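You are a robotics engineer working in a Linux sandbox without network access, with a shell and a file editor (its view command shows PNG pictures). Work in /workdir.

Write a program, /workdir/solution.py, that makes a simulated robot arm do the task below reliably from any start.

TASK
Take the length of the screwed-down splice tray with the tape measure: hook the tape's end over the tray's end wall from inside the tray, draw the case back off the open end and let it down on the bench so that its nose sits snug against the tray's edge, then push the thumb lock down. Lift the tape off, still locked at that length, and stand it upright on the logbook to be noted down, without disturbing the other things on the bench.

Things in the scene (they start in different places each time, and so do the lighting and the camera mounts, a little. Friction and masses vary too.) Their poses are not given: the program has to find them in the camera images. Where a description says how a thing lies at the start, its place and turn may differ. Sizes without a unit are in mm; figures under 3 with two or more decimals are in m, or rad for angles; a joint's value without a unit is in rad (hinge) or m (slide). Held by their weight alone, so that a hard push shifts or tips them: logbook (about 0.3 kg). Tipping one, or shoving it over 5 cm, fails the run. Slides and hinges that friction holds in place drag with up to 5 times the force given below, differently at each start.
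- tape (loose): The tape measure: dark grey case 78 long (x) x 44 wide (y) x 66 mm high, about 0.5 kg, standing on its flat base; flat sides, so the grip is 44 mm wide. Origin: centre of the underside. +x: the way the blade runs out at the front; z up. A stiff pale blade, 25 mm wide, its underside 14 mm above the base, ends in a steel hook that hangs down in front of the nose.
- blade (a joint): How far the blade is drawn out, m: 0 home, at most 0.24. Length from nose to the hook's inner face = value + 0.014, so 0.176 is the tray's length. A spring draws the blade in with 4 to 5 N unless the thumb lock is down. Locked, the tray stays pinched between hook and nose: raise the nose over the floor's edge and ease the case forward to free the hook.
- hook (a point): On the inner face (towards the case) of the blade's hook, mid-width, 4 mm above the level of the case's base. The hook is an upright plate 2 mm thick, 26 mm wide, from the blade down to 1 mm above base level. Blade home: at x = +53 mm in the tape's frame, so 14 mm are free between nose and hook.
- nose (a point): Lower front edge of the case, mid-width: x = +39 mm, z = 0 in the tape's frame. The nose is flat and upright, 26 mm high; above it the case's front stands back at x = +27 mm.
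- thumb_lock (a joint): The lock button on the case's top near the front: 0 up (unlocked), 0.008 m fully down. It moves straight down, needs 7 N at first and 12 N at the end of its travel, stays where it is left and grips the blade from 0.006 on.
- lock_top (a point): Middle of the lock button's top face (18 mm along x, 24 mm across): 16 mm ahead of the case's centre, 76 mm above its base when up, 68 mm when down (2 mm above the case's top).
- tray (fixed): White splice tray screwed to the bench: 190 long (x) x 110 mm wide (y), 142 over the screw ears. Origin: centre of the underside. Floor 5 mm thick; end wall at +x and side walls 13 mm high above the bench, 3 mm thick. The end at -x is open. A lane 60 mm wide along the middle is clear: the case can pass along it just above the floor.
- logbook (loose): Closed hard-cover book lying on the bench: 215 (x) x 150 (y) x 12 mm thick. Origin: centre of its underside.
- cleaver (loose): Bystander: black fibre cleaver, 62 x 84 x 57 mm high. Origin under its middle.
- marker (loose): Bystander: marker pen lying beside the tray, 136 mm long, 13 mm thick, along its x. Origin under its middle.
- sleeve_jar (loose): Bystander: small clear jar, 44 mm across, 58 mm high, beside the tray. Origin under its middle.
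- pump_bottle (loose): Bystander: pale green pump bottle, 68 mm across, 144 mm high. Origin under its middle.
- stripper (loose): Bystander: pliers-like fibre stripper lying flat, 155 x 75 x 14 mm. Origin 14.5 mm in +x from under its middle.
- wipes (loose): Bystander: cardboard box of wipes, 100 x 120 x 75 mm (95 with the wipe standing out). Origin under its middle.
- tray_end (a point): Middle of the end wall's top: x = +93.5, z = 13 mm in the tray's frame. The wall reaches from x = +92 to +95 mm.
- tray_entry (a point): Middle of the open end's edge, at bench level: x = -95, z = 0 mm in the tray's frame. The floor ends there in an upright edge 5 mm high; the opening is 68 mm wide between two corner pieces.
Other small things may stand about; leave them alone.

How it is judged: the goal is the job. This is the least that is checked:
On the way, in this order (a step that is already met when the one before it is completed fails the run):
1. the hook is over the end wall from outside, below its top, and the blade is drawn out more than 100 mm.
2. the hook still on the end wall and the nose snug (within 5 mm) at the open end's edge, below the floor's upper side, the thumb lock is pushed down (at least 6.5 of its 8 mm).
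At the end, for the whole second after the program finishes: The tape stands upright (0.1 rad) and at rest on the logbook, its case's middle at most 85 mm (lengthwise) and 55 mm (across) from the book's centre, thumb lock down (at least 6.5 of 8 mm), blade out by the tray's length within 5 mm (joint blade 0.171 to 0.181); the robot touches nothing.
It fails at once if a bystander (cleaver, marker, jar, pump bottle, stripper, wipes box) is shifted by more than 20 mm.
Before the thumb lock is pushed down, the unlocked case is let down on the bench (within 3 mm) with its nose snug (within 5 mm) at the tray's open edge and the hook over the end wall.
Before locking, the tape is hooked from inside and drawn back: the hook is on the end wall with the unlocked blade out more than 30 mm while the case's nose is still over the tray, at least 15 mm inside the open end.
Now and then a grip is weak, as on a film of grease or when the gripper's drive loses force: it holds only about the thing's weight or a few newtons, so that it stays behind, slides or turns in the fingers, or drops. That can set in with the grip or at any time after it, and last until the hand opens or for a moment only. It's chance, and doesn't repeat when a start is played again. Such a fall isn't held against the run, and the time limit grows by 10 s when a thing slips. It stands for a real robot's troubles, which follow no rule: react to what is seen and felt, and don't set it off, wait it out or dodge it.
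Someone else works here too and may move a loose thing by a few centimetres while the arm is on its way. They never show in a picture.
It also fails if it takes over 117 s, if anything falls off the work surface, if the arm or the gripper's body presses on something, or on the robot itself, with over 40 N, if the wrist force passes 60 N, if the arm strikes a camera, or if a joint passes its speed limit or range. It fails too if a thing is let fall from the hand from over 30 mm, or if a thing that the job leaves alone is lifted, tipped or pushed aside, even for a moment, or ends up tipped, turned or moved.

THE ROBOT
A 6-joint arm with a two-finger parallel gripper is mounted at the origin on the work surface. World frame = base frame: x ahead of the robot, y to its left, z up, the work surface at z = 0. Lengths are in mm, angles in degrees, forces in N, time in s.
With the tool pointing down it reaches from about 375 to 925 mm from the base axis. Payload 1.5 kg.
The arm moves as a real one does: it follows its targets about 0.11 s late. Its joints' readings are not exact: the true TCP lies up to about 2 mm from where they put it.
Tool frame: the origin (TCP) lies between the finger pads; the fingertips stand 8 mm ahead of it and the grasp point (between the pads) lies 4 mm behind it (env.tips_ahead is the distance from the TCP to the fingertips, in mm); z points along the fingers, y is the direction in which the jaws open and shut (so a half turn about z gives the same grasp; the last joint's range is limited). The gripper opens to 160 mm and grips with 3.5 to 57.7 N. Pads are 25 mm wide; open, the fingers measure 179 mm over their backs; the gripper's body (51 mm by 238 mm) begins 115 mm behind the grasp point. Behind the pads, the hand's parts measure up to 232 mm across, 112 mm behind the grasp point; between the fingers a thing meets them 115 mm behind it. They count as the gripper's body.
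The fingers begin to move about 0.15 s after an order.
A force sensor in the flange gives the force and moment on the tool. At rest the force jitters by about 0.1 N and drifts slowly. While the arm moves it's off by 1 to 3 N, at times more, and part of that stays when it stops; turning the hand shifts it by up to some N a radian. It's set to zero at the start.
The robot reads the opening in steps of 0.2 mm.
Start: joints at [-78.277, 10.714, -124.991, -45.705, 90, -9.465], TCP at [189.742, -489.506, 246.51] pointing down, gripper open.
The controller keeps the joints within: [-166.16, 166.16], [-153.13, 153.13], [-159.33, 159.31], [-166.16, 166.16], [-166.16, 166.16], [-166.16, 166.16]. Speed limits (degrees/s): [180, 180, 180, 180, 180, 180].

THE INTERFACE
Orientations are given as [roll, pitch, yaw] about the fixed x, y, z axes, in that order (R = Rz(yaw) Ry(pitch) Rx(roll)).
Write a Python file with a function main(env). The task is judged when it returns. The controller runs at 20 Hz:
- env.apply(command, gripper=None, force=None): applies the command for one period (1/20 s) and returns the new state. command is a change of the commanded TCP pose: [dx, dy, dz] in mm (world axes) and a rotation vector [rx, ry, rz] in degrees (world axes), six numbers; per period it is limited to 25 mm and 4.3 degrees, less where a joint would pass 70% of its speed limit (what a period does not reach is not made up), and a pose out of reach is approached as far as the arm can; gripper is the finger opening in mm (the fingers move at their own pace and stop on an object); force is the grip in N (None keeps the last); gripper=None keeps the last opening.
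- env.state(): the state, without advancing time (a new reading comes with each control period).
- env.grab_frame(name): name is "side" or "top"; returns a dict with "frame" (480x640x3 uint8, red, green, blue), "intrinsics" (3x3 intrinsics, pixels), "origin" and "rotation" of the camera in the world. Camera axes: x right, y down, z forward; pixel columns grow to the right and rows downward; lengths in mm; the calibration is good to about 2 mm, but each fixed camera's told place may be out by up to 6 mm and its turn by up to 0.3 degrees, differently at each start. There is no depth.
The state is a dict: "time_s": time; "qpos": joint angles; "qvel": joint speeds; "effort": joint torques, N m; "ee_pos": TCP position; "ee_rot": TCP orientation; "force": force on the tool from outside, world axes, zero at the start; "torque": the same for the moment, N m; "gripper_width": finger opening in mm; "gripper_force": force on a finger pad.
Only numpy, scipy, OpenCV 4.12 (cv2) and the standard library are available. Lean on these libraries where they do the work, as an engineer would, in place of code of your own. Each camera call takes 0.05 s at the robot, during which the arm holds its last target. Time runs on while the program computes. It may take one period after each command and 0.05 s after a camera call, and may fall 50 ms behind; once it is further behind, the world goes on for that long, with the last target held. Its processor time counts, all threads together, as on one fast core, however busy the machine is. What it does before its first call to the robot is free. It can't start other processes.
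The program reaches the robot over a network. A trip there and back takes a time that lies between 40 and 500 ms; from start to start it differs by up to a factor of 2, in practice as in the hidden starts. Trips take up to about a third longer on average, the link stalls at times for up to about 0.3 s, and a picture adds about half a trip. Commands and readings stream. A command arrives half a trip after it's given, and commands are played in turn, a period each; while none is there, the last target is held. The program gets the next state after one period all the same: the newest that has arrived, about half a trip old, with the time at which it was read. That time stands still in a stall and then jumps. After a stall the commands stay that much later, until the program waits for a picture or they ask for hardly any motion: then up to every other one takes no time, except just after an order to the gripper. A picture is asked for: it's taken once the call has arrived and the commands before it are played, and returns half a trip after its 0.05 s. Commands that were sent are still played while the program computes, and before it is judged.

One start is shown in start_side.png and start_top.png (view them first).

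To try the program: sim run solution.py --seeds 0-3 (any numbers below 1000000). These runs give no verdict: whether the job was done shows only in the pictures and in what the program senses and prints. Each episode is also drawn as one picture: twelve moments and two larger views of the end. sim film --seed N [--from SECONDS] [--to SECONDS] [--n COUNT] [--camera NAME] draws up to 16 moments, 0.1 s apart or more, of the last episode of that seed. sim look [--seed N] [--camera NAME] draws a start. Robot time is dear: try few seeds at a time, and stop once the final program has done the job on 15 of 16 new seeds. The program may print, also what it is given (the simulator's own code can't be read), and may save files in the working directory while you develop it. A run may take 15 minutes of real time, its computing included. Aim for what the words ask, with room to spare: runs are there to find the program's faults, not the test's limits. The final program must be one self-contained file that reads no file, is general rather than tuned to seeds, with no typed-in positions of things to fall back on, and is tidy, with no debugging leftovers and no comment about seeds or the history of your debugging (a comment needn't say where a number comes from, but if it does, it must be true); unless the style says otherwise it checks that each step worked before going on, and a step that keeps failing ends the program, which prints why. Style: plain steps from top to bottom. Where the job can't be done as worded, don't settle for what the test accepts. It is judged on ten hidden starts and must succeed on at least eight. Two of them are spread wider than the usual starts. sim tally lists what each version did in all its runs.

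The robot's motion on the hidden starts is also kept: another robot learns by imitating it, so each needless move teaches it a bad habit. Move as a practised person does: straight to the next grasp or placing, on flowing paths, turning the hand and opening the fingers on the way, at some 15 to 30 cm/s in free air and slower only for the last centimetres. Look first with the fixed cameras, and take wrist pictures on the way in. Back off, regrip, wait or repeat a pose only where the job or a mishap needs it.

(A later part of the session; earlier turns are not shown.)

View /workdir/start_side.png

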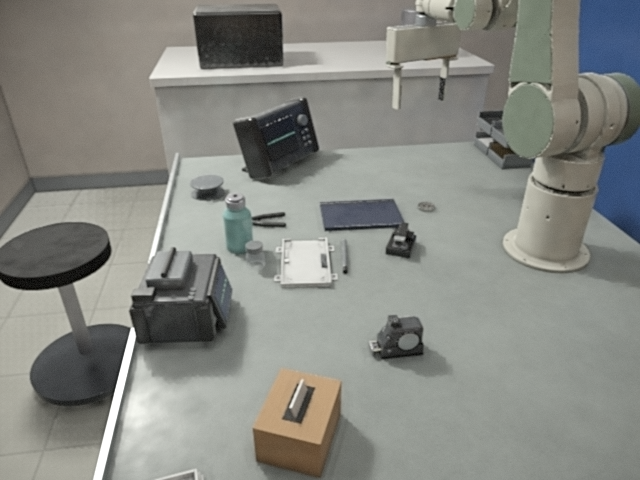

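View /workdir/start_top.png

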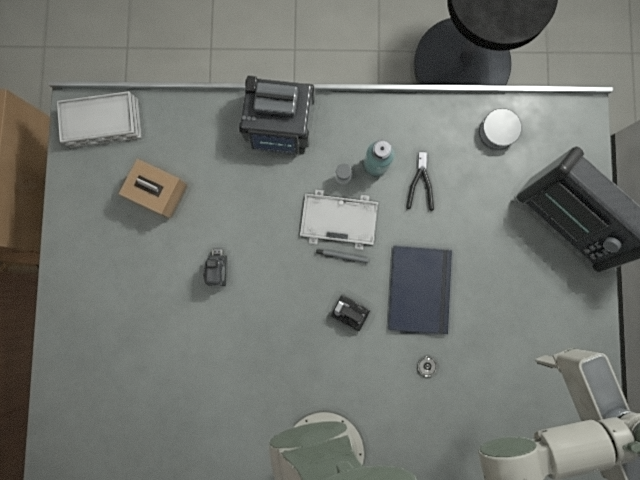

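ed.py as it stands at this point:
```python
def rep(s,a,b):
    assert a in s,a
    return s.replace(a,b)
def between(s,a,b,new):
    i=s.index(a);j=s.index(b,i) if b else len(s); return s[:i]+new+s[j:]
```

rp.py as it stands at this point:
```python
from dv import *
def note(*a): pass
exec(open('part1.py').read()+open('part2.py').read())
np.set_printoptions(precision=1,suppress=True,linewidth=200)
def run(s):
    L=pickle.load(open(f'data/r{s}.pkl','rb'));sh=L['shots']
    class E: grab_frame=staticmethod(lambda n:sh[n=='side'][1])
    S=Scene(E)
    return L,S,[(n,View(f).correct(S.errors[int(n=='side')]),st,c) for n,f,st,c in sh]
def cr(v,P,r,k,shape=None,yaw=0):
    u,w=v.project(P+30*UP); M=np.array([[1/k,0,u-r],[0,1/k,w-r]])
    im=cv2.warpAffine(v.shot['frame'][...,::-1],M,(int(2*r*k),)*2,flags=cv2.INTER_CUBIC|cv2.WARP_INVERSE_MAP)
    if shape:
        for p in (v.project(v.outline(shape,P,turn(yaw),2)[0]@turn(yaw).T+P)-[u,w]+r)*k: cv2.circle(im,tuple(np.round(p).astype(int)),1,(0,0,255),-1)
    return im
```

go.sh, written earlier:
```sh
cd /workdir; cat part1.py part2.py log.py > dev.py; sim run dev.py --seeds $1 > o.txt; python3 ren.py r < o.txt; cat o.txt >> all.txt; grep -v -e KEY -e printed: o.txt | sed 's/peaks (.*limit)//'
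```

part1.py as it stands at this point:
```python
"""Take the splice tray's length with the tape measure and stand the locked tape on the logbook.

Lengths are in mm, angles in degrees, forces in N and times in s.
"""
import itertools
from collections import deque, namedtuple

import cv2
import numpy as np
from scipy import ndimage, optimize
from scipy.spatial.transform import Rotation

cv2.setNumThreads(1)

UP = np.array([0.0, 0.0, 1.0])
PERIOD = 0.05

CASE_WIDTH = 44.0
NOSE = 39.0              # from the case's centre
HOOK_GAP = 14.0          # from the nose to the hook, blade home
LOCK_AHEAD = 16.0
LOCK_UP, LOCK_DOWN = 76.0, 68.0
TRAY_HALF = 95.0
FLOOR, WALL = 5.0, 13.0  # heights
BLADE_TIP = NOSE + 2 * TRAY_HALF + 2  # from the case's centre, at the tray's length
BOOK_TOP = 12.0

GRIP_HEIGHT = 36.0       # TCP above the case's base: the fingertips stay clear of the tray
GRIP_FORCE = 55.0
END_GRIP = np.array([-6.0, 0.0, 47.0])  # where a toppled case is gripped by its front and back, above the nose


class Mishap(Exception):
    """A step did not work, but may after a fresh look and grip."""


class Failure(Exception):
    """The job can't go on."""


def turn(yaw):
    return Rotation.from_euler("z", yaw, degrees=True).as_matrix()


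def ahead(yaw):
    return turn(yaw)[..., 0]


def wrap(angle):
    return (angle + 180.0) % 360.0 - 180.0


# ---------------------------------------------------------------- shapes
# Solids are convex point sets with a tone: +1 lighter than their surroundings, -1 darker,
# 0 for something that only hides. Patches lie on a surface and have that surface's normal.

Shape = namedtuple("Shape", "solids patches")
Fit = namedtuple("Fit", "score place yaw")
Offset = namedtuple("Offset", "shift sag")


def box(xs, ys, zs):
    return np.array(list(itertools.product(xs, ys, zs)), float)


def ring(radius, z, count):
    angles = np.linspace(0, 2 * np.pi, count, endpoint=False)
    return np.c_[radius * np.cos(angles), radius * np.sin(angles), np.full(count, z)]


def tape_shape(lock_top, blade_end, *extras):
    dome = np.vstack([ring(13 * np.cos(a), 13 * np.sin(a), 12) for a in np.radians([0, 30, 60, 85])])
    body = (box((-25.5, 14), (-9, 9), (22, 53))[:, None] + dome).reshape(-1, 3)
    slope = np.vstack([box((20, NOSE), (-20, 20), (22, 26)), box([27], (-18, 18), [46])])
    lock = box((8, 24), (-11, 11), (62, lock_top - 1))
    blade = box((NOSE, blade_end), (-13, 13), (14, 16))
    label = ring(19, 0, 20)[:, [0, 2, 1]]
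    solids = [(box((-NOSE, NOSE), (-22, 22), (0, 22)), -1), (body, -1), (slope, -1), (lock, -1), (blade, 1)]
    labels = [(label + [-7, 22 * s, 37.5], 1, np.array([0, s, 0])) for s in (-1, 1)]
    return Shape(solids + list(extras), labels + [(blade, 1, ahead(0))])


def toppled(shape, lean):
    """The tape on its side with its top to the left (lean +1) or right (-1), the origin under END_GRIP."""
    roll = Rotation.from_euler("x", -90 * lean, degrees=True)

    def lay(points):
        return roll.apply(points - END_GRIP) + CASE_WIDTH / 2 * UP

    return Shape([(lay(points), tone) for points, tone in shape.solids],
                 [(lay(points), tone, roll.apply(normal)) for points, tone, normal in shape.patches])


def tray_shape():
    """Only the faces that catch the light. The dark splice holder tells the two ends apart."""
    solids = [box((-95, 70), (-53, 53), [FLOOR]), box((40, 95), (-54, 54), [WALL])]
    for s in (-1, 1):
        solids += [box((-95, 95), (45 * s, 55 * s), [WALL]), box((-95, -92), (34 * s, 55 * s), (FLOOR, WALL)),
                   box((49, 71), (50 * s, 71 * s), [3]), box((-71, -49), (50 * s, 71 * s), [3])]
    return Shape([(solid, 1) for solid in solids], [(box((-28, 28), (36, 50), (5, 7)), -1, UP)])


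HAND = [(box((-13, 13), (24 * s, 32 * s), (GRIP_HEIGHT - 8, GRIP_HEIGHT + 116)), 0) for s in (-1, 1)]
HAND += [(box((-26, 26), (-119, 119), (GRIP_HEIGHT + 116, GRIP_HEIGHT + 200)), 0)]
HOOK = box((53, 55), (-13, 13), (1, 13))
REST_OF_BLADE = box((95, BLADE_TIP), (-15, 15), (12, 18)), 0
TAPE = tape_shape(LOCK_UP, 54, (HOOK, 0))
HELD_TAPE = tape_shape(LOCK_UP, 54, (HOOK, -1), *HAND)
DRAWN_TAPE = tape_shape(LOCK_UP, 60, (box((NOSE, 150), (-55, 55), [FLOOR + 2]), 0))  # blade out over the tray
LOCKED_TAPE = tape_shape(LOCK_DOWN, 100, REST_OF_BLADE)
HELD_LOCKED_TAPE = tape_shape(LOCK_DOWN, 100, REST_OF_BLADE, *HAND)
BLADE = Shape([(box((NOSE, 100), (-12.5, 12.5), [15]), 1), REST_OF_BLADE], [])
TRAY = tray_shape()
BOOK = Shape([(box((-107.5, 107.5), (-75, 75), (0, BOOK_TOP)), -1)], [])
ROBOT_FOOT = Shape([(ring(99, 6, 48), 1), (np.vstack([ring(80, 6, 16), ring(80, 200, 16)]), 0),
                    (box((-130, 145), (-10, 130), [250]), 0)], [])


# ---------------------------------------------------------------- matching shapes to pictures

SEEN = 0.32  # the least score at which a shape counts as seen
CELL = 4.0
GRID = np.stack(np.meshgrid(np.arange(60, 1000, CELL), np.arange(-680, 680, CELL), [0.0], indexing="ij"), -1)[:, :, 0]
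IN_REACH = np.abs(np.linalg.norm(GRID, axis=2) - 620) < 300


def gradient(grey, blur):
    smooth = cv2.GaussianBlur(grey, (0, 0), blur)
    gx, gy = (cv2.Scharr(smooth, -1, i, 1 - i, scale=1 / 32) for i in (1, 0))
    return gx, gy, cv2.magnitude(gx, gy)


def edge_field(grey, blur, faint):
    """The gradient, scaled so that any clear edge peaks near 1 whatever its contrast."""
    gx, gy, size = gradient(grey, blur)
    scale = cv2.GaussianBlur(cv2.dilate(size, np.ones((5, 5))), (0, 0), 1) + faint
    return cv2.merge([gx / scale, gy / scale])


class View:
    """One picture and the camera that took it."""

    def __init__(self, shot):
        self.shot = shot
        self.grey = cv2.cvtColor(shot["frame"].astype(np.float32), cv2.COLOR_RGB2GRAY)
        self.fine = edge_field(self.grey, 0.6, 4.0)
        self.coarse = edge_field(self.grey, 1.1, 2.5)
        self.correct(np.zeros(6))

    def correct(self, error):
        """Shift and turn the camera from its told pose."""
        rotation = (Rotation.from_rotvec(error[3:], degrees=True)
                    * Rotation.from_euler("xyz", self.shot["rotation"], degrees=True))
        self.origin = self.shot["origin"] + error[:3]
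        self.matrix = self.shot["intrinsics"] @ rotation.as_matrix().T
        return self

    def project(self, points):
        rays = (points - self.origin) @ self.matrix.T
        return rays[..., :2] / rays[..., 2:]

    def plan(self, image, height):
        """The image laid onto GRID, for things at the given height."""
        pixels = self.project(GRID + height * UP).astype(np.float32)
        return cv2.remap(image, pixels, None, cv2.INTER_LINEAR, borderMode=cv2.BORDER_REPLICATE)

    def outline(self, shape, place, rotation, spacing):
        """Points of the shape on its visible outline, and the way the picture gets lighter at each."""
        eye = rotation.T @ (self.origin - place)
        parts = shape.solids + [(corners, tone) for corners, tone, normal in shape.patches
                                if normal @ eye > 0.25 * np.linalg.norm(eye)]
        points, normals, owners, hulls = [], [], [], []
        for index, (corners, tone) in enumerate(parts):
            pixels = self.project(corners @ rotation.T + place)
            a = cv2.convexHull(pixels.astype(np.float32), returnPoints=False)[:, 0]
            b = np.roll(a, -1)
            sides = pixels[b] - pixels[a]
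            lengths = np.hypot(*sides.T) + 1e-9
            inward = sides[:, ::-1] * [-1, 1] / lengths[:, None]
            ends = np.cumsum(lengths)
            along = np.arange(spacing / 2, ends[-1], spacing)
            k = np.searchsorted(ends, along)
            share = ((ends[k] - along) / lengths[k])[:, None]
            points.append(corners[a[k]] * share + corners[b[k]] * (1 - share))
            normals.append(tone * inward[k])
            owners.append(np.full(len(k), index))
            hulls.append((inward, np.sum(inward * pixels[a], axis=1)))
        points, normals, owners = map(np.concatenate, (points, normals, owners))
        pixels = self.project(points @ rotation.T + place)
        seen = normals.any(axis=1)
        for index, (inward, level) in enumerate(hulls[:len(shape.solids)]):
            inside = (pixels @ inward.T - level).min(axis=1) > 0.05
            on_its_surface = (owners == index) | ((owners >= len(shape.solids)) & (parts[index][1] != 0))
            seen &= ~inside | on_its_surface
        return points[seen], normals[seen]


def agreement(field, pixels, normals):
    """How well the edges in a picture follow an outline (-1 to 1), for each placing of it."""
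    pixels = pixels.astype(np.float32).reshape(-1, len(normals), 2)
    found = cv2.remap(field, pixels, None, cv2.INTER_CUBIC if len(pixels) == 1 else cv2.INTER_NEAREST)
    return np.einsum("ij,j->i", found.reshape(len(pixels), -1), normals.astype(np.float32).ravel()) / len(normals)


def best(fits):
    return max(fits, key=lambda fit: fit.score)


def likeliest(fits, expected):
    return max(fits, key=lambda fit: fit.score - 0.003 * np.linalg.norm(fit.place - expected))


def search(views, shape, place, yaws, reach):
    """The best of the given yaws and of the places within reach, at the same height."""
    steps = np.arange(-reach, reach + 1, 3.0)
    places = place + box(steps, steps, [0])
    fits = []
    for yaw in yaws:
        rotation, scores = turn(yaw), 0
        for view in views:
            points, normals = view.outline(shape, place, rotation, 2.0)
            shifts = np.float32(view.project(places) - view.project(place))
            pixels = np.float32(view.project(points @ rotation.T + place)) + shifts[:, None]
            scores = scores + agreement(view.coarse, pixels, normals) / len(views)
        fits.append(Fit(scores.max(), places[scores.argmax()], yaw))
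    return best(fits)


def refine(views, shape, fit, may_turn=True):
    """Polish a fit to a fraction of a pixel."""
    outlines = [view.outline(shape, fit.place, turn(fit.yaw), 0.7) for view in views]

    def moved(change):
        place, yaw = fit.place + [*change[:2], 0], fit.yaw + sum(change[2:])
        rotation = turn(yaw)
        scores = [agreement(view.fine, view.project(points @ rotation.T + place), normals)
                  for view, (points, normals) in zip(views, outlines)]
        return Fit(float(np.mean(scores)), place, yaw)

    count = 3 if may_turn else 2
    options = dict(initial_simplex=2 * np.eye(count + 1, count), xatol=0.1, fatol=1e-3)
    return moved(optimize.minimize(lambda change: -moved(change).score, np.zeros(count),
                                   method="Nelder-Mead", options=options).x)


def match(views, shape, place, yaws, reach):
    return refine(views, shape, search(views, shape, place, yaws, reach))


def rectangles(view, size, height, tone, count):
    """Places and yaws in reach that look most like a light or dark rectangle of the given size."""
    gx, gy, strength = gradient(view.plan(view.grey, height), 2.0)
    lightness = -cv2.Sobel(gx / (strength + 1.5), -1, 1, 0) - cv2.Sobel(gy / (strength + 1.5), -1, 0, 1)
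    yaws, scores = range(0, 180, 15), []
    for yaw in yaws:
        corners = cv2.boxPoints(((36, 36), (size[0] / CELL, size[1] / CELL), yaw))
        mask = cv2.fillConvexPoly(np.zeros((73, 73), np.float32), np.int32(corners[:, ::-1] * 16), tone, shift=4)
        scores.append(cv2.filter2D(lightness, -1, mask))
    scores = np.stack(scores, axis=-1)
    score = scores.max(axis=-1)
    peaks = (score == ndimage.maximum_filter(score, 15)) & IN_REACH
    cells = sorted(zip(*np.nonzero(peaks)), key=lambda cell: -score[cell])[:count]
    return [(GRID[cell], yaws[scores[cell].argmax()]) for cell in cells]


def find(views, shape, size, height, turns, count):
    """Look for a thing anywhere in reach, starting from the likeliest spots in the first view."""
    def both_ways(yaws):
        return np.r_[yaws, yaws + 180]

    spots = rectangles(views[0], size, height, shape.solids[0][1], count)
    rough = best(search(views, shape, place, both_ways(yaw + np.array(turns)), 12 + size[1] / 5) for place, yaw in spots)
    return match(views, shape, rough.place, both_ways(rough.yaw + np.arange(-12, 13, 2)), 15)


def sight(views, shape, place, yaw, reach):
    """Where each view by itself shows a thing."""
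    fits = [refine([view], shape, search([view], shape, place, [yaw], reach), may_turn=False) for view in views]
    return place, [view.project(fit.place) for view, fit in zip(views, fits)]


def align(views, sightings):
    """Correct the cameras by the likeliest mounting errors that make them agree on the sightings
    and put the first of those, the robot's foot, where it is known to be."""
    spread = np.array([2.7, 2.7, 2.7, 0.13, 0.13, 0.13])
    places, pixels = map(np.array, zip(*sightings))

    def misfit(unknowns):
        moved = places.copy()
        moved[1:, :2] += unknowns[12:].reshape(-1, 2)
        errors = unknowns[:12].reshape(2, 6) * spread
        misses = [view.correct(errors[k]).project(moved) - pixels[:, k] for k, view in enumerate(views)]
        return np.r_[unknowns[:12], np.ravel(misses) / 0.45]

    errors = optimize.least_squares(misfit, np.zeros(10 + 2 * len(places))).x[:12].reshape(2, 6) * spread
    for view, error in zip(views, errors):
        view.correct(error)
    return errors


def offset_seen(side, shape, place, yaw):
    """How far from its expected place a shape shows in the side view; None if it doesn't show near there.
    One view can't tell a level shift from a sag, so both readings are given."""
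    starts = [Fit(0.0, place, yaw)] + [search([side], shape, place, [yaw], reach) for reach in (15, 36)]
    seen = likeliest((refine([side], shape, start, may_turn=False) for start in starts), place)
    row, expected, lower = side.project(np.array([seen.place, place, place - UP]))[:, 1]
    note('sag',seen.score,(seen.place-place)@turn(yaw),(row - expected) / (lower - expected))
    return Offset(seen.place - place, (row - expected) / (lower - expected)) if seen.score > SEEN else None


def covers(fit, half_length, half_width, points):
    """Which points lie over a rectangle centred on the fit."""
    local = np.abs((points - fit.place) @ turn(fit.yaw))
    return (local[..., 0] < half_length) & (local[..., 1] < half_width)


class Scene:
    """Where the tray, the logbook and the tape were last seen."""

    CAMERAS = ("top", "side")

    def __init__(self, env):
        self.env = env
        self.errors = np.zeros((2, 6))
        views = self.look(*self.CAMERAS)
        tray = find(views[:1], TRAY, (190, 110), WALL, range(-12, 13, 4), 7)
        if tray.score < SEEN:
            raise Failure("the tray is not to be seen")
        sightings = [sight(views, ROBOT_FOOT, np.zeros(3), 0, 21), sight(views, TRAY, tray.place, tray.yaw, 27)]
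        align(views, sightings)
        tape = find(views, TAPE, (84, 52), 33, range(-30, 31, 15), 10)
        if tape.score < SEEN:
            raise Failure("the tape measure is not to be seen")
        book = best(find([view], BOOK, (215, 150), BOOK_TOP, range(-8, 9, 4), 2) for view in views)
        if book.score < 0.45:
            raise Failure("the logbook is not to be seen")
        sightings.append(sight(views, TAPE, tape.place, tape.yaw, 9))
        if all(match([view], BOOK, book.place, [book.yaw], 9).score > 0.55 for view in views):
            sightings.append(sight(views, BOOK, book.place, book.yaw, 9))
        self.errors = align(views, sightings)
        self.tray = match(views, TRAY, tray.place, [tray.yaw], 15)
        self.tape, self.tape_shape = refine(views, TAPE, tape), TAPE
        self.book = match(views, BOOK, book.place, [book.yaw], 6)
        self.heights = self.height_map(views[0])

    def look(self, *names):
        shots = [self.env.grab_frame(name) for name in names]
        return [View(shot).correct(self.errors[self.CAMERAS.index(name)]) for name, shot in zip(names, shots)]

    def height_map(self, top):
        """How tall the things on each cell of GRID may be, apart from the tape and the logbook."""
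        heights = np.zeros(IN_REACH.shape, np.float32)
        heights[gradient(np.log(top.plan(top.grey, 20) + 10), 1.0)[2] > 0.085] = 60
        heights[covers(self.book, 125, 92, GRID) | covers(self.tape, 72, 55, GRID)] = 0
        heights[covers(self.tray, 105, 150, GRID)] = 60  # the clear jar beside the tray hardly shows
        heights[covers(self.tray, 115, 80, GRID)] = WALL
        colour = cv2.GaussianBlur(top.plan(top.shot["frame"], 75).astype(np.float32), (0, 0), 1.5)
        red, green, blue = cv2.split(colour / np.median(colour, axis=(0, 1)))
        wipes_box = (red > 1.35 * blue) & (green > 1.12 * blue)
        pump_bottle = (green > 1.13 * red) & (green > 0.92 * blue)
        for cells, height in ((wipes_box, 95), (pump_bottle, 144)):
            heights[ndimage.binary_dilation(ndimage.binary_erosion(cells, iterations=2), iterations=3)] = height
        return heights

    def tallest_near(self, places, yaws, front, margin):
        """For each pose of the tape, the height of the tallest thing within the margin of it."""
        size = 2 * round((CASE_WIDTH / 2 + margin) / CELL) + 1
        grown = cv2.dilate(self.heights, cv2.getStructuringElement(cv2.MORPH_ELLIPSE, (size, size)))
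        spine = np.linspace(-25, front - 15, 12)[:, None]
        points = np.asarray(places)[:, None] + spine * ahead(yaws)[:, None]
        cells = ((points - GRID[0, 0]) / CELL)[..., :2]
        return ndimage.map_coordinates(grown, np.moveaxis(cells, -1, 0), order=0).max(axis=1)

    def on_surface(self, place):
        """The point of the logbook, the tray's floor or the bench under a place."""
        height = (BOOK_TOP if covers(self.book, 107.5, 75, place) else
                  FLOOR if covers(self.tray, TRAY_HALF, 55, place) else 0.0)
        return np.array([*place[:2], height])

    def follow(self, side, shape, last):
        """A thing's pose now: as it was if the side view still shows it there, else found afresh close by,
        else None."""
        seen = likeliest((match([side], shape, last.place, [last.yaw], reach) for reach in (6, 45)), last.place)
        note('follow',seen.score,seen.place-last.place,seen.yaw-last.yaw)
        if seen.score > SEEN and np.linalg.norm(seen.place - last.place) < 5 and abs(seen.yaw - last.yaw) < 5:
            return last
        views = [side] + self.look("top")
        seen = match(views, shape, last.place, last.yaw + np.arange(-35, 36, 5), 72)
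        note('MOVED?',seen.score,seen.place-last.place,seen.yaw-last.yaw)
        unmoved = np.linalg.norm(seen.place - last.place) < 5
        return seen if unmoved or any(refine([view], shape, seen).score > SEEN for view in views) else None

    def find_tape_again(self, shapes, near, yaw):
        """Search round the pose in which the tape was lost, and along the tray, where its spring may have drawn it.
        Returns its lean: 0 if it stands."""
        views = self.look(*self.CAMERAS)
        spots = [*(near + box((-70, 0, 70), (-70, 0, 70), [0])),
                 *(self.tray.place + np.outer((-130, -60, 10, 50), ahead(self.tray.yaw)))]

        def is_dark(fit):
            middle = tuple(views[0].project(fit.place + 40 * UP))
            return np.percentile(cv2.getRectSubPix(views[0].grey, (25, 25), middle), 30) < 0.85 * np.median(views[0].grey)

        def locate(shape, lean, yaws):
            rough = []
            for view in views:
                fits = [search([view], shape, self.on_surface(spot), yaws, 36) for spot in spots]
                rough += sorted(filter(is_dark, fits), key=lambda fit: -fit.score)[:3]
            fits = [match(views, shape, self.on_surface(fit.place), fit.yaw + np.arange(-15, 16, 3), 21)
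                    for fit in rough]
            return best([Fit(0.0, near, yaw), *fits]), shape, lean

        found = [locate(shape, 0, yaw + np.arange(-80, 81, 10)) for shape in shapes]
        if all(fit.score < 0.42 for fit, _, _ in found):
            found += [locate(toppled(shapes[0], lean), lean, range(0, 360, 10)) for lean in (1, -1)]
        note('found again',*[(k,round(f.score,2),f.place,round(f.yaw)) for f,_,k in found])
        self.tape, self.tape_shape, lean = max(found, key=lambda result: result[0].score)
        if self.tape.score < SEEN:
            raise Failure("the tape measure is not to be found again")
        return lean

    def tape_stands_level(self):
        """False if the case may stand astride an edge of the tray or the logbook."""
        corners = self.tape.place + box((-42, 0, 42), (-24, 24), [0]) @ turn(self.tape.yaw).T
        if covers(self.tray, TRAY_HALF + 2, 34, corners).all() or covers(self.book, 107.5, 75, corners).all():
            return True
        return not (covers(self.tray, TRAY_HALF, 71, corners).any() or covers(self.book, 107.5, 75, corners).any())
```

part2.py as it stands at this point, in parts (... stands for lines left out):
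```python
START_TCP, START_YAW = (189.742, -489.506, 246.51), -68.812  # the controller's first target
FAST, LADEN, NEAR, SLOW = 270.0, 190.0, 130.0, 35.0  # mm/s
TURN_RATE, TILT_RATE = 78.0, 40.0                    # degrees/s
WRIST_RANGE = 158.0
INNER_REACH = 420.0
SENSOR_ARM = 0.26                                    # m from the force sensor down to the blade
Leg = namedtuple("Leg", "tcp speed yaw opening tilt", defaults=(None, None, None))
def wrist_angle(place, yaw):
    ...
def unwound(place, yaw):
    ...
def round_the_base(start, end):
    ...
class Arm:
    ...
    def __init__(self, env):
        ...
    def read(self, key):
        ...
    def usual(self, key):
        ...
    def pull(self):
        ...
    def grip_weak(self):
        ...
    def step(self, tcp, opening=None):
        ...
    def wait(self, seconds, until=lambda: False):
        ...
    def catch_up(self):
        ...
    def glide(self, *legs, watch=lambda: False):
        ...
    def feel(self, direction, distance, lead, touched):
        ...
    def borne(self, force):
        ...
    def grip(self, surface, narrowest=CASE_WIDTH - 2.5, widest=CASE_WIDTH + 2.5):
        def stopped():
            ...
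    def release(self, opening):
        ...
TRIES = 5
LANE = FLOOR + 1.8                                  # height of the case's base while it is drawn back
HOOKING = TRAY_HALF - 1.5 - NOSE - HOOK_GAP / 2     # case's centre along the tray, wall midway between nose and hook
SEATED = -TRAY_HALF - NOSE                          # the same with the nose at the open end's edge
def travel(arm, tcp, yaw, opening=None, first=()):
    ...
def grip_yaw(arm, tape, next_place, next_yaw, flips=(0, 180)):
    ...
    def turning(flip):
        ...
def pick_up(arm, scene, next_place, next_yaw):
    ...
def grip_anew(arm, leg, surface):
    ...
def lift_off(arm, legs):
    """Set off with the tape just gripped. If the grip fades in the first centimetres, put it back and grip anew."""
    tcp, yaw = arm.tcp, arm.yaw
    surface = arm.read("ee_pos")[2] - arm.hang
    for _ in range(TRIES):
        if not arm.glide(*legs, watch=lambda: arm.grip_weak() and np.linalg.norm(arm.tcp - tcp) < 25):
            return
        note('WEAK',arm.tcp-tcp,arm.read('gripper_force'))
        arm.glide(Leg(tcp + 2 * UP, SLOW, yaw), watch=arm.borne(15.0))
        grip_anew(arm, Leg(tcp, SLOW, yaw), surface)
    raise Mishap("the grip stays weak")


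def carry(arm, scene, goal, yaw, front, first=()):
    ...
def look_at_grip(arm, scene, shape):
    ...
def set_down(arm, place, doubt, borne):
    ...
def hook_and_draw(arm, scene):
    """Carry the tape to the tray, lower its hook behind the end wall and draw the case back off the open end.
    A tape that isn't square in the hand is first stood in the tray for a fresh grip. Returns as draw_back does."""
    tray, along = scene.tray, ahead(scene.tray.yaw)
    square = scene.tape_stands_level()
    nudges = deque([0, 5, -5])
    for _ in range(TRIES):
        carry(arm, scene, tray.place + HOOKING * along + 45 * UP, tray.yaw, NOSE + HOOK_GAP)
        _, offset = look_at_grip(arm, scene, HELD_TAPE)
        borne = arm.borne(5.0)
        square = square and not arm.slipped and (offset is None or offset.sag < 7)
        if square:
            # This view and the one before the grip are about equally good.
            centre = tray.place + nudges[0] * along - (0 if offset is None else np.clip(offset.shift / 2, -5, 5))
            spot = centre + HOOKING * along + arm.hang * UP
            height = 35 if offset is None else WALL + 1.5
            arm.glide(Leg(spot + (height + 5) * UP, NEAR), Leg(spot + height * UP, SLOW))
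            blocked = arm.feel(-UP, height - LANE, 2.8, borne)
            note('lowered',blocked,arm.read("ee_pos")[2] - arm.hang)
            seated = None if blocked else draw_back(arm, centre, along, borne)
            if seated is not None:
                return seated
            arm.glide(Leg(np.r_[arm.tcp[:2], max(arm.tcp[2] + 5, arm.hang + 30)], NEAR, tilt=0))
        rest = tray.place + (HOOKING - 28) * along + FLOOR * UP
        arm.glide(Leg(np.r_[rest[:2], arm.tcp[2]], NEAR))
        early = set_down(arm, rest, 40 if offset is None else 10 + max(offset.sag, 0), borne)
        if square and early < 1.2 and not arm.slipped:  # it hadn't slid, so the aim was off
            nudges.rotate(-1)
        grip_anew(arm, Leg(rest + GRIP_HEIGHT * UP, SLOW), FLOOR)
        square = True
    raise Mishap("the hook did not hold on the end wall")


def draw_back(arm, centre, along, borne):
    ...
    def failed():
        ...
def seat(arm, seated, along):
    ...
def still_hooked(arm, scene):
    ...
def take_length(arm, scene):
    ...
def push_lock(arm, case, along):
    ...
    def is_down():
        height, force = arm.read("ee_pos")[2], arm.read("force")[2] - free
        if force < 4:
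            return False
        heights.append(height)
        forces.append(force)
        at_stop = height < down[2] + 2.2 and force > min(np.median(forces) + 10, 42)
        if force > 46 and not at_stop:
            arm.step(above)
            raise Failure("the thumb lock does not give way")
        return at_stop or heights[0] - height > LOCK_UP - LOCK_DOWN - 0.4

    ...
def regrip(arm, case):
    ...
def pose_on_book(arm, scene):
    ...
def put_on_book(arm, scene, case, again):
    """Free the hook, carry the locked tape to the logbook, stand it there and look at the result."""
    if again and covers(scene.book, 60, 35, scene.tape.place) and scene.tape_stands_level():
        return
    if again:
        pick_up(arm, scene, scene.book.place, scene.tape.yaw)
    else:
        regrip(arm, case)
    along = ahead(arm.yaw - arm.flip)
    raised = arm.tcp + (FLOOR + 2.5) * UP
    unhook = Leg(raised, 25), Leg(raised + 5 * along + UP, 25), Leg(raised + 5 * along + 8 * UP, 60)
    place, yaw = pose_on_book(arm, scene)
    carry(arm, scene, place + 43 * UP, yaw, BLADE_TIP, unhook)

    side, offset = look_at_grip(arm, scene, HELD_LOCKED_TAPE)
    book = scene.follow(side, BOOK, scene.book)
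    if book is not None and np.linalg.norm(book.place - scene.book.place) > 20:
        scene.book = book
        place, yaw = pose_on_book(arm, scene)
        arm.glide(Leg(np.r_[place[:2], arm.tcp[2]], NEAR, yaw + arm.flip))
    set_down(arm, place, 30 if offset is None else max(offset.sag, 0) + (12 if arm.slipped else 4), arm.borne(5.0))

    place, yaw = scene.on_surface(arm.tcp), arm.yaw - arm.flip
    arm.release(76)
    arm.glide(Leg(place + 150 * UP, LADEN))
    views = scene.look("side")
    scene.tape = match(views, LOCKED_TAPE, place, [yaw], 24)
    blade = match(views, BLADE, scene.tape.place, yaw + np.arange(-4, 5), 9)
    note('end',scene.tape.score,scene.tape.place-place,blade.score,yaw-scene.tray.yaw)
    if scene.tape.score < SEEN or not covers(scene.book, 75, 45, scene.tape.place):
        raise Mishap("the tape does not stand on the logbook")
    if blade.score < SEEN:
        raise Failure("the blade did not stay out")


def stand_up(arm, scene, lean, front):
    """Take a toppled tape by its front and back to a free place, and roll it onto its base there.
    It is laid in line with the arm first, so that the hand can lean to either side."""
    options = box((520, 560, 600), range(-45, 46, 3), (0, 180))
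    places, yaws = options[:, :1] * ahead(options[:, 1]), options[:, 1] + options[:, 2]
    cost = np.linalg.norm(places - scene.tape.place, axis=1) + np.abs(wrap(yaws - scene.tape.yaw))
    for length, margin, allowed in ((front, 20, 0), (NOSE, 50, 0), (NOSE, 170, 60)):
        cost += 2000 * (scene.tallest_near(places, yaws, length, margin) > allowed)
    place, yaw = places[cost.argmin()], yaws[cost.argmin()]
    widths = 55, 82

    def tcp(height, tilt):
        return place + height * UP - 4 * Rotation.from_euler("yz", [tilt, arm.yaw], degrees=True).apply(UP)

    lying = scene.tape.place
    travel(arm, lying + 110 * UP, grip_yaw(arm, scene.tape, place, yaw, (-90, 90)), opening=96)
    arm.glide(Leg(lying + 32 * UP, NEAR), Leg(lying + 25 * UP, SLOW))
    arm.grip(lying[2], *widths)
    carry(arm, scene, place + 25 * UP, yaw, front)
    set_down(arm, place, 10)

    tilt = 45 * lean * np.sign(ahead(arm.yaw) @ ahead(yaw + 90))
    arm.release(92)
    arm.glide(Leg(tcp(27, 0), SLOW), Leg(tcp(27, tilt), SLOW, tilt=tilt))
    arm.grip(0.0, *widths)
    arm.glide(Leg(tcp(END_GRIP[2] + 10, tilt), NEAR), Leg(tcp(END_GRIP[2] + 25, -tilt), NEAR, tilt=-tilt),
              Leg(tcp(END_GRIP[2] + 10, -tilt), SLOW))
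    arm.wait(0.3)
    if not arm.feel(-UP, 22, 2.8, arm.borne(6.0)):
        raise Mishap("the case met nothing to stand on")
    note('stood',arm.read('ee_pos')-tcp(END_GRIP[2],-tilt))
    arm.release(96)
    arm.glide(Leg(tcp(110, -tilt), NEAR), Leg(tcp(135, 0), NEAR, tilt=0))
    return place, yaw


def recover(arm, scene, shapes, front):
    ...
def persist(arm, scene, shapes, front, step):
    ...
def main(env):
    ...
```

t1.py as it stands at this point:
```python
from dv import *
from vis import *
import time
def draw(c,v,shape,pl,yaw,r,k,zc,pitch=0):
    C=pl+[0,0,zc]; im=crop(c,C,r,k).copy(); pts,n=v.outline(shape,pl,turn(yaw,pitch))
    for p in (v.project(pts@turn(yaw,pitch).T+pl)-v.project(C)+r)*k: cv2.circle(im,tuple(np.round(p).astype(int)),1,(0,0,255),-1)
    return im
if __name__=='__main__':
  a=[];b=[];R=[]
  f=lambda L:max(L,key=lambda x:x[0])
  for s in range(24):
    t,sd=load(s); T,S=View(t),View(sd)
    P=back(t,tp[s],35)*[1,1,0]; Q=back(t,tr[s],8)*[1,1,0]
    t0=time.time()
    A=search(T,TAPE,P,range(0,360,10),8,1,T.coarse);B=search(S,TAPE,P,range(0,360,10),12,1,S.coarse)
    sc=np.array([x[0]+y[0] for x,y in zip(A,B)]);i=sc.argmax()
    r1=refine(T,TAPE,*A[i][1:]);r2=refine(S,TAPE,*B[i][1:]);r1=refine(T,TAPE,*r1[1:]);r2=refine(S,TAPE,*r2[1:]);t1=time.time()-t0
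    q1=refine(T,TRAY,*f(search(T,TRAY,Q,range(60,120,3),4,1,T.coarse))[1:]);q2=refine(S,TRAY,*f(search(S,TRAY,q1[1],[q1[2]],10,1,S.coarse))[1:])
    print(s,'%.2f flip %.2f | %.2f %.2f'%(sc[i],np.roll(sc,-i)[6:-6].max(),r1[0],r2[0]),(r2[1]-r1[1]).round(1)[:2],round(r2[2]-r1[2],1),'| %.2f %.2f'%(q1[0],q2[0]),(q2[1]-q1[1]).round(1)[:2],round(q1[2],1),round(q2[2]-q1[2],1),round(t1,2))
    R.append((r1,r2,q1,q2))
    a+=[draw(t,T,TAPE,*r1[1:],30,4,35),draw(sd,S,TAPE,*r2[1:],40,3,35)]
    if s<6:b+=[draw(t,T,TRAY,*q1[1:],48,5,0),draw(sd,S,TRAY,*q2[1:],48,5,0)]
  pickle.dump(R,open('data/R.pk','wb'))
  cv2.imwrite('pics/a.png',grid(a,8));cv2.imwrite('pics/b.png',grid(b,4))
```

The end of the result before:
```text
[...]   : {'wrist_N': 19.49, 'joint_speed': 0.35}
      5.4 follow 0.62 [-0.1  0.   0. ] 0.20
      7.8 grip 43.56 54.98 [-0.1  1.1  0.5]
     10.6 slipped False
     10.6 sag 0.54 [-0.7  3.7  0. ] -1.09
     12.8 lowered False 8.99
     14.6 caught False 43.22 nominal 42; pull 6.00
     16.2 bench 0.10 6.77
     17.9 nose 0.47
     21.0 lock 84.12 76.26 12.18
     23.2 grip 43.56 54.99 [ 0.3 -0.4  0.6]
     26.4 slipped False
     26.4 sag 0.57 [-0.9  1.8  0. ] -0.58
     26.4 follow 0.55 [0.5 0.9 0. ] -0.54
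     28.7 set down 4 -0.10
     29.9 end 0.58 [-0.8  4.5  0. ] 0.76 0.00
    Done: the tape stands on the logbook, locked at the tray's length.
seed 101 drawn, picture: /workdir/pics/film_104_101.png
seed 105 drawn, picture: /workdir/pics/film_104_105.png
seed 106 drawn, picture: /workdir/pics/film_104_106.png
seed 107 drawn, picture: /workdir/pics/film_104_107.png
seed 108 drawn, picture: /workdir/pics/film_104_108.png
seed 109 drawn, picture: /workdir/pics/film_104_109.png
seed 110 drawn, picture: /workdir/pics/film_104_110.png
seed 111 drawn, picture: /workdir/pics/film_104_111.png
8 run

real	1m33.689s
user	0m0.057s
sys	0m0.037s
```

```bash
cd /workdir; python3 - <<'E'
from ed import *
s=open('part1.py').read()
s=between(s,"    def follow(","    def find_tape_again",'''    def follow(self, side, shape, last):
        """The pose now of a thing that may have been moved a little; None if it isn't near its last one."""
        seen = likeliest((match([side], shape, last.place, [last.yaw], reach) for reach in (6, 45)), last.place)
        note('follow',seen.score,seen.place-last.place,seen.yaw-last.yaw)
        if seen.score > SEEN and abs(seen.yaw - last.yaw) < 4:
            if np.linalg.norm(seen.place - last.place) < 6:
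                return last
            if seen.score > 0.55:
                return refine([side], shape, seen._replace(yaw=last.yaw), may_turn=False)
        views = [side] + self.look("top")
        seen = match(views, shape, last.place, last.yaw + np.arange(-35, 36, 5), 72)
        note('MOVED?',seen.score,seen.place-last.place,seen.yaw-last.yaw)
        if np.linalg.norm(seen.place - last.place) < 6:
            return seen
        return seen if any(refine([view], shape, seen).score > SEEN for view in views) else None

''')
s=rep(s,"if all(fit.score < 0.42","if all(fit.score < 0.5")
open('part1.py','w').write(s)
s=open('part2.py').read()
s=rep(s,"return at_stop or heights[0] - height > LOCK_UP - LOCK_DOWN - 0.4","return at_stop or height < min(heights[0] - (LOCK_UP - LOCK_DOWN), down[2]) + 0.45")
s=rep(s,"30 if offset is None else max(offset.sag, 0) + (12 if arm.slipped else 4), arm.borne(5.0))","sag + (14 if arm.slipped else 4), arm.borne(5.0))")
s=rep(s,"    set_down(arm, place, sag +","    sag = max(offset.sag, 0) if offset is not None else 16 if arm.slipped else 5\n    set_down(arm, place, sag +")
s=rep(s,'''            height = 35 if offset is None else WALL + 1.5
            arm.glide(Leg(spot + (height + 5) * UP, NEAR), Leg(spot + height * UP, SLOW))
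            blocked = arm.feel(-UP, height - LANE,''','''            arm.glide(Leg(spot + (WALL + 6.5) * UP, NEAR), Leg(spot + (WALL + 1.5) * UP, SLOW))
            blocked = arm.feel(-UP, WALL + 1.5 - LANE,''')
s=rep(s,"40 if offset is None else 10 + max(offset.sag, 0), borne)","30 if offset is None else 7 + max(offset.sag, 0), borne)")
s=rep(s,'''        arm.glide(Leg(tcp + 2 * UP, SLOW, yaw), watch=arm.borne(15.0))
        grip_anew(arm, Leg(tcp, SLOW, yaw), surface)
''','''        back = np.r_[arm.tcp[:2], start[2]]
        arm.glide(Leg(back + min(arm.tcp[2] - start[2], FLOOR) * UP, SLOW))
        grip_anew(arm, Leg(back, SLOW), surface)
''')
s=rep(s,"    tcp, yaw = arm.tcp, arm.yaw\n","    start = arm.tcp\n").replace("arm.tcp - tcp) < 25","arm.tcp - start) < 25")
s=rep(s,"set_down(arm, place, 10)","set_down(arm, place, 10, arm.borne(6.0))")
s=rep(s,"TRIES = 5","TRIES = 4")
open('part2.py','w').write(s)
E
cat > fault.py <<'E'

_db=draw_back;_lag=look_at_grip;_n=dict(look=0,draw=0)
def _mode(): return int(abs(np.sum(_L['shots'][0][1]['origin']))*1000)%2
def look_at_grip(arm,scene,shape):
    side,o=_lag(arm,scene,shape);_n['look']+=1
    if _mode()==0 and _n['look']==1: arm.slipped=True;note('FAULT flagged slip')
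    if _mode()==1 and _n['look']==1: o=Offset(-30*ahead(scene.tray.yaw),0);note('FAULT aim');globals()['HOOKING']+=4
    if _mode()==1 and _n['look']==2: globals()['HOOKING']-=4
    return side,o
def draw_back(arm,centre,along,borne):
    _n['draw']+=1
    if _n['draw']==1:
        lim=-30 if _mode()==0 else -115
        arm.grip_weak=lambda:(arm.tcp-centre)@along<lim
        try: return _db(arm,centre,along,borne)
        finally: del arm.grip_weak
    return _db(arm,centre,along,borne)
E
cat > bl.py <<'E'
from rp import *
import sys
ims=[]
for sd in sys.argv[1:]:
    L,S,V=run(sd);n,v,st,c=V[-1];P=S.on_surface(c[:3]);f=best(match([v],LOCKED_TAPE,P,[c[5]+d],24) for d in (0,180))
    f=refine([v],Shape(LOCKED_TAPE.solids[:4],[(box((39,231),(-12.5,12.5),[15]),1,UP)]),f)
    C=f.place+90*ahead(f.yaw)-15*UP;r=v.project(np.array([C,C+[150,0,0]]));r=abs(r[0,0]-r[1,0]);k=200/r
    im=cv2.resize(cr(v,C,r,k),(400,400))
    for x in (39,231):
      for y in (-19,-15,15,19): cv2.circle(im,tuple(np.int32(np.round((v.project(f.place+turn(f.yaw)@[x,y,15])-v.project(C+30*UP)+r)*k))),1,(0,0,255),-1)
    cv2.putText(im,sd,(3,18),0,.7,(0,255,255),2);ims.append(im)
cv2.imwrite('pics/a.png',grid(ims,4))
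E
python3 bl.py 101 105 106 107 108 109 110 111;  time bash go.sh 112-115 fault.py
```

View /workdir/pics/a.png

```text
seed 112: ran (66.63 s, 2.27 s of it while the program computed)
  : {'wrist_N': 27.19, 'joint_speed': 0.26}
      6.0 follow 0.62 [0.3 0.3 0. ] 0.09
      8.7 grip 43.56 54.99 [ 1.2 -0.2  0.6]
     11.4 slipped False
     11.4 sag 0.61 [0.2 3.4 0. ] 0.73
     11.4 FAULT flagged slip
     15.8 set down 7.73 -0.06
     17.2 grip 43.56 54.99 [ 0.5 -0.   0.5]
     18.0 slipped False
     18.0 sag 0.62 [0.1 3.  0. ] 0.59
     20.8 lowered False 8.88
     21.7 MISHAP [570.6  30.3  43.3] 55.00
    Mishap: the grip weakened while drawing back.
     24.1 found again (0, 0.63, array([568.8,  33.6,   5. ]), -290) (0, 0.69, array([568.7,  33.7,   5. ]), -289)
     28.1 follow 0.72 [-0.1  1.2  0. ] -0.40
     30.8 grip 43.56 54.91 [ 1.1 -0.4  0.8]
     32.7 slipped False
     32.7 sag 0.62 [-0.5  2.9  0. ] 0.16
     35.5 lowered False 8.92
     36.5 caught True 38.91 nominal 42; pull -0.08
     40.5 set down 7.16 1.24
     42.0 grip 43.56 55.00 [ 0.1 -0.5  0.1]
     42.8 slipped False
     42.8 sag 0.63 [2.4 2.9 0. ] 2.19
     45.6 lowered False 8.87
     47.4 caught False 38.39 nominal 42; pull 5.72
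     49.5 bench -0.05 4.97
     51.7 nose 0.38
     55.2 lock 84.12 76.36 17.29
     57.6 grip 43.56 55.00 [ 0.3 -0.3  0.5]
     60.6 slipped False
     60.6 sag 0.63 [-1.1  3.8  0. ] -0.05
     60.6 follow 0.61 [ 0.4 -0.2  0. ] 0.03
     63.4 set down 4 0.15
     64.6 end 0.46 [-4.1  1.   0. ] 0.78 -360.00
    Done: the tape stands on the logbook, locked at the tray's length.
seed 113: ran (48.44 s, 2.21 s of it while the program computed)
  : {'wrist_N': 25.22, 'joint_speed': 0.33}
      3.3 follow 0.67 [1.  2.9 0. ] 0.66
      5.8 grip 43.56 54.84 [ 0.2 -0.5  0.5]
      8.4 slipped False
      8.4 sag 0.55 [1.3 1.  0. ] 0.71
      8.4 FAULT flagged slip
     12.3 set down 7.71 0.13
     13.6 grip 43.56 54.87 [ 0.1 -0.1  0.3]
     14.4 slipped False
     14.4 sag 0.56 [-0.   0.2  0. ] -0.03
     16.8 lowered False 8.97
     17.7 MISHAP [607.7 -88.1  43.1] 54.86
    Mishap: the grip weakened while drawing back.
     20.1 found again (0, 0.66, array([606.7, -87.9,   5. ]), -267) (0, 0.72, array([606.8, -87.8,   5. ]), -267)
     23.8 follow 0.72 [0.8 0.8 0. ] 0.35
     26.3 grip 43.56 54.92 [0.7 0.5 0.5]
     28.5 caught False -30.60 nominal 42; pull 6.33
     30.3 bench 0.05 7.82
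     33.1 nose 6.30
     36.4 lock 84.11 76.44 17.19
     38.7 grip 43.56 54.95 [ 0.4 -0.4  0.6]
     42.6 slipped False
     42.6 sag 0.66 [-1.6  1.1  0. ] -1.43
     42.6 follow 0.70 [-0.4 -0.1  0. ] -0.06
     45.4 set down 4 -0.09
     46.6 end 0.59 [ 0.7 -1.1  0. ] 0.81 -360.00
    Done: the tape stands on the logbook, locked at the tray's length.
seed 114: stopped at 31.60 s: the program stopped with an error, or used up its computing time (31.6 s, 2.24 s of it while the program computed)
  : {'wrist_N': 9.43, 'joint_speed': 0.29}
    Traceback (most recent call last):
      File "/workdir/dev.py", line 976, in main
        try: _main(_Env(env))
             ~~~~~^^^^^^^^^^^
      File "/workdir/dev.py", line 936, in main
        case = persist(arm, scene, [TAPE, DRAWN_TAPE], NOSE + HOOK_GAP, lambda again: take_length(arm, scene))
      File "/workdir/dev.py", line 925, in persist
        return step(attempt > 0)
      File "/workdir/dev.py", line 936, in <lambda>
        case = persist(arm, scene, [TAPE, DRAWN_TAPE], NOSE + HOOK_GAP, lambda again: take_length(arm, scene))
                                                                                      ~~~~~~~~~~~^^^^^^^^^^^^
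      File "/workdir/dev.py", line 774, in take_length
        seated = hook_and_draw(arm, scene)
      File "/workdir/dev.py", line 680, in hook_and_draw
        carry(arm, scene, tray.place + HOOKING * along + 45 * UP, tray.yaw, NOSE + HOOK_GAP)
        ~~~~~^^^^^^^^^^^^^^^^^^^^^^^^^^^^^^^^^^^^^^^^^^^^^^^^^^^^^^^^^^^^^^^^^^^^^^^^^^^^^^^
      File "/workdir/dev.py", line 651, in carry
        lift_off(arm, [*first, Leg(start + (arm.hang + 15) * UP, 90, tilt=0), *legs, Leg(goal + arm.hang * UP, NEAR)])
        ~~~~~~~~^^^^^^^^^^^^^^^^^^^^^^^^^^^^^^^^^^^^^^^^^^^^^^^^^^^^^^^^^^^^^^^^^^^^^^^^^^^^^^^^^^^^^^^^^^^^^^^^^^^^^^
      File "/workdir/dev.py", line 631, in lift_off
        note('WEAK',arm.tcp-tcp,arm.read('gripper_force'))
                            ^^^
    NameError: name 'tcp' is not defined
      5.7 follow 0.54 [0.3 0.4 0. ] 0.52
      8.2 grip 43.56 55.00 [0.4 0.2 0.4]
     10.9 slipped False
     10.9 sag 0.41 [2.9 2.8 0. ] 1.35
     10.9 FAULT aim
     12.8 lowered True 12.80
     16.3 set down 7 0.79
     17.6 grip 43.56 54.99 [-0.1 -0.   0.2]
     18.4 slipped False
     18.4 sag 0.42 [1.2 2.2 0. ] 0.38
     20.8 lowered False 8.88
     22.3 MISHAP [614.7 -52.   43. ] 55.00
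    Mishap: the grip weakened while drawing back.
     24.7 found again (0, 0.56, array([590.2, 103. ,   5. ]), -262) (0, 0.6, array([590.1, 102.6,   5. ]), -262)
     28.1 follow 0.61 [0.6 2.3 0. ] 0.23
     30.5 grip 43.56 54.85 [1.2 0.1 0.9]
seed 115: stopped at 40.68 s: the program stopped with an error, or used up its computing time (40.68 s, 2.24 s of it while the program computed)
  : {'wrist_N': 27.51, 'joint_speed': 0.29}
    Traceback (most recent call last):
      File "/workdir/dev.py", line 976, in main
        try: _main(_Env(env))
             ~~~~~^^^^^^^^^^^
      File "/workdir/dev.py", line 938, in main
        persist(arm, scene, [LOCKED_TAPE, DRAWN_TAPE], BLADE_TIP, lambda again: put_on_book(arm, scene, case, again))
        ~~~~~~~^^^^^^^^^^^^^^^^^^^^^^^^^^^^^^^^^^^^^^^^^^^^^^^^^^^^^^^^^^^^^^^^^^^^^^^^^^^^^^^^^^^^^^^^^^^^^^^^^^^^^^
      File "/workdir/dev.py", line 925, in persist
        return step(attempt > 0)
      File "/workdir/dev.py", line 938, in <lambda>
        persist(arm, scene, [LOCKED_TAPE, DRAWN_TAPE], BLADE_TIP, lambda again: put_on_book(arm, scene, case, again))
                                                                                ~~~~~~~~~~~^^^^^^^^^^^^^^^^^^^^^^^^^
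      File "/workdir/dev.py", line 841, in put_on_book
        carry(arm, scene, place + 43 * UP, yaw, BLADE_TIP, unhook)
        ~~~~~^^^^^^^^^^^^^^^^^^^^^^^^^^^^^^^^^^^^^^^^^^^^^^^^^^^^^
      File "/workdir/dev.py", line 651, in carry
        lift_off(arm, [*first, Leg(start + (arm.hang + 15) * UP, 90, tilt=0), *legs, Leg(goal + arm.hang * UP, NEAR)])
        ~~~~~~~~^^^^^^^^^^^^^^^^^^^^^^^^^^^^^^^^^^^^^^^^^^^^^^^^^^^^^^^^^^^^^^^^^^^^^^^^^^^^^^^^^^^^^^^^^^^^^^^^^^^^^^
      File "/workdir/dev.py", line 631, in lift_off
        note('WEAK',arm.tcp-tcp,arm.read('gripper_force'))
                            ^^^
    NameError: name 'tcp' is not defined
      3.2 follow 0.67 [-0.1  1.2  0. ] -2.74
      5.5 grip 43.56 54.69 [0.8 0.2 0.4]
      8.6 slipped False
      8.6 sag 0.53 [-0.9  3.   0. ] -1.33
      8.6 FAULT flagged slip
     12.2 set down 7 -0.11
     13.5 grip 43.56 54.75 [0.4 0.  0.4]
     14.3 slipped False
     14.3 sag 0.54 [-2.2  2.4  0. ] -1.90
     16.7 lowered False 8.95
     17.6 MISHAP [526.3 -66.3  43.2] 54.75
    Mishap: the grip weakened while drawing back.
     20.0 found again (0, 0.59, array([508.1,   5.5,   5. ]), -258) (0, 0.63, array([508. ,   5.6,   5. ]), -257)
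     23.4 follow 0.63 [0.3 0.8 0. ] -0.69
     25.8 grip 43.56 54.91 [1.2 0.3 0.9]
     27.4 slipped False
     27.4 sag 0.53 [-2.1  2.6  0. ] -1.89
     29.8 lowered False 8.88
     31.6 caught False 41.11 nominal 42; pull 6.27
     33.2 bench 0.04 7.64
     34.8 nose -0.09
     37.9 lock 84.06 76.36 13.18
     40.2 grip 43.56 54.98 [ 0.5 -0.3  0.6]
seed 112 drawn, picture: /workdir/pics/film_108_112.png
seed 113 drawn, picture: /workdir/pics/film_108_113.png
seed 114 drawn, picture: /workdir/pics/film_108_114.png
seed 115 drawn, picture: /workdir/pics/film_108_115.png
4 run

real	1m28.500s
user	0m0.065s
sys	0m0.014s
```

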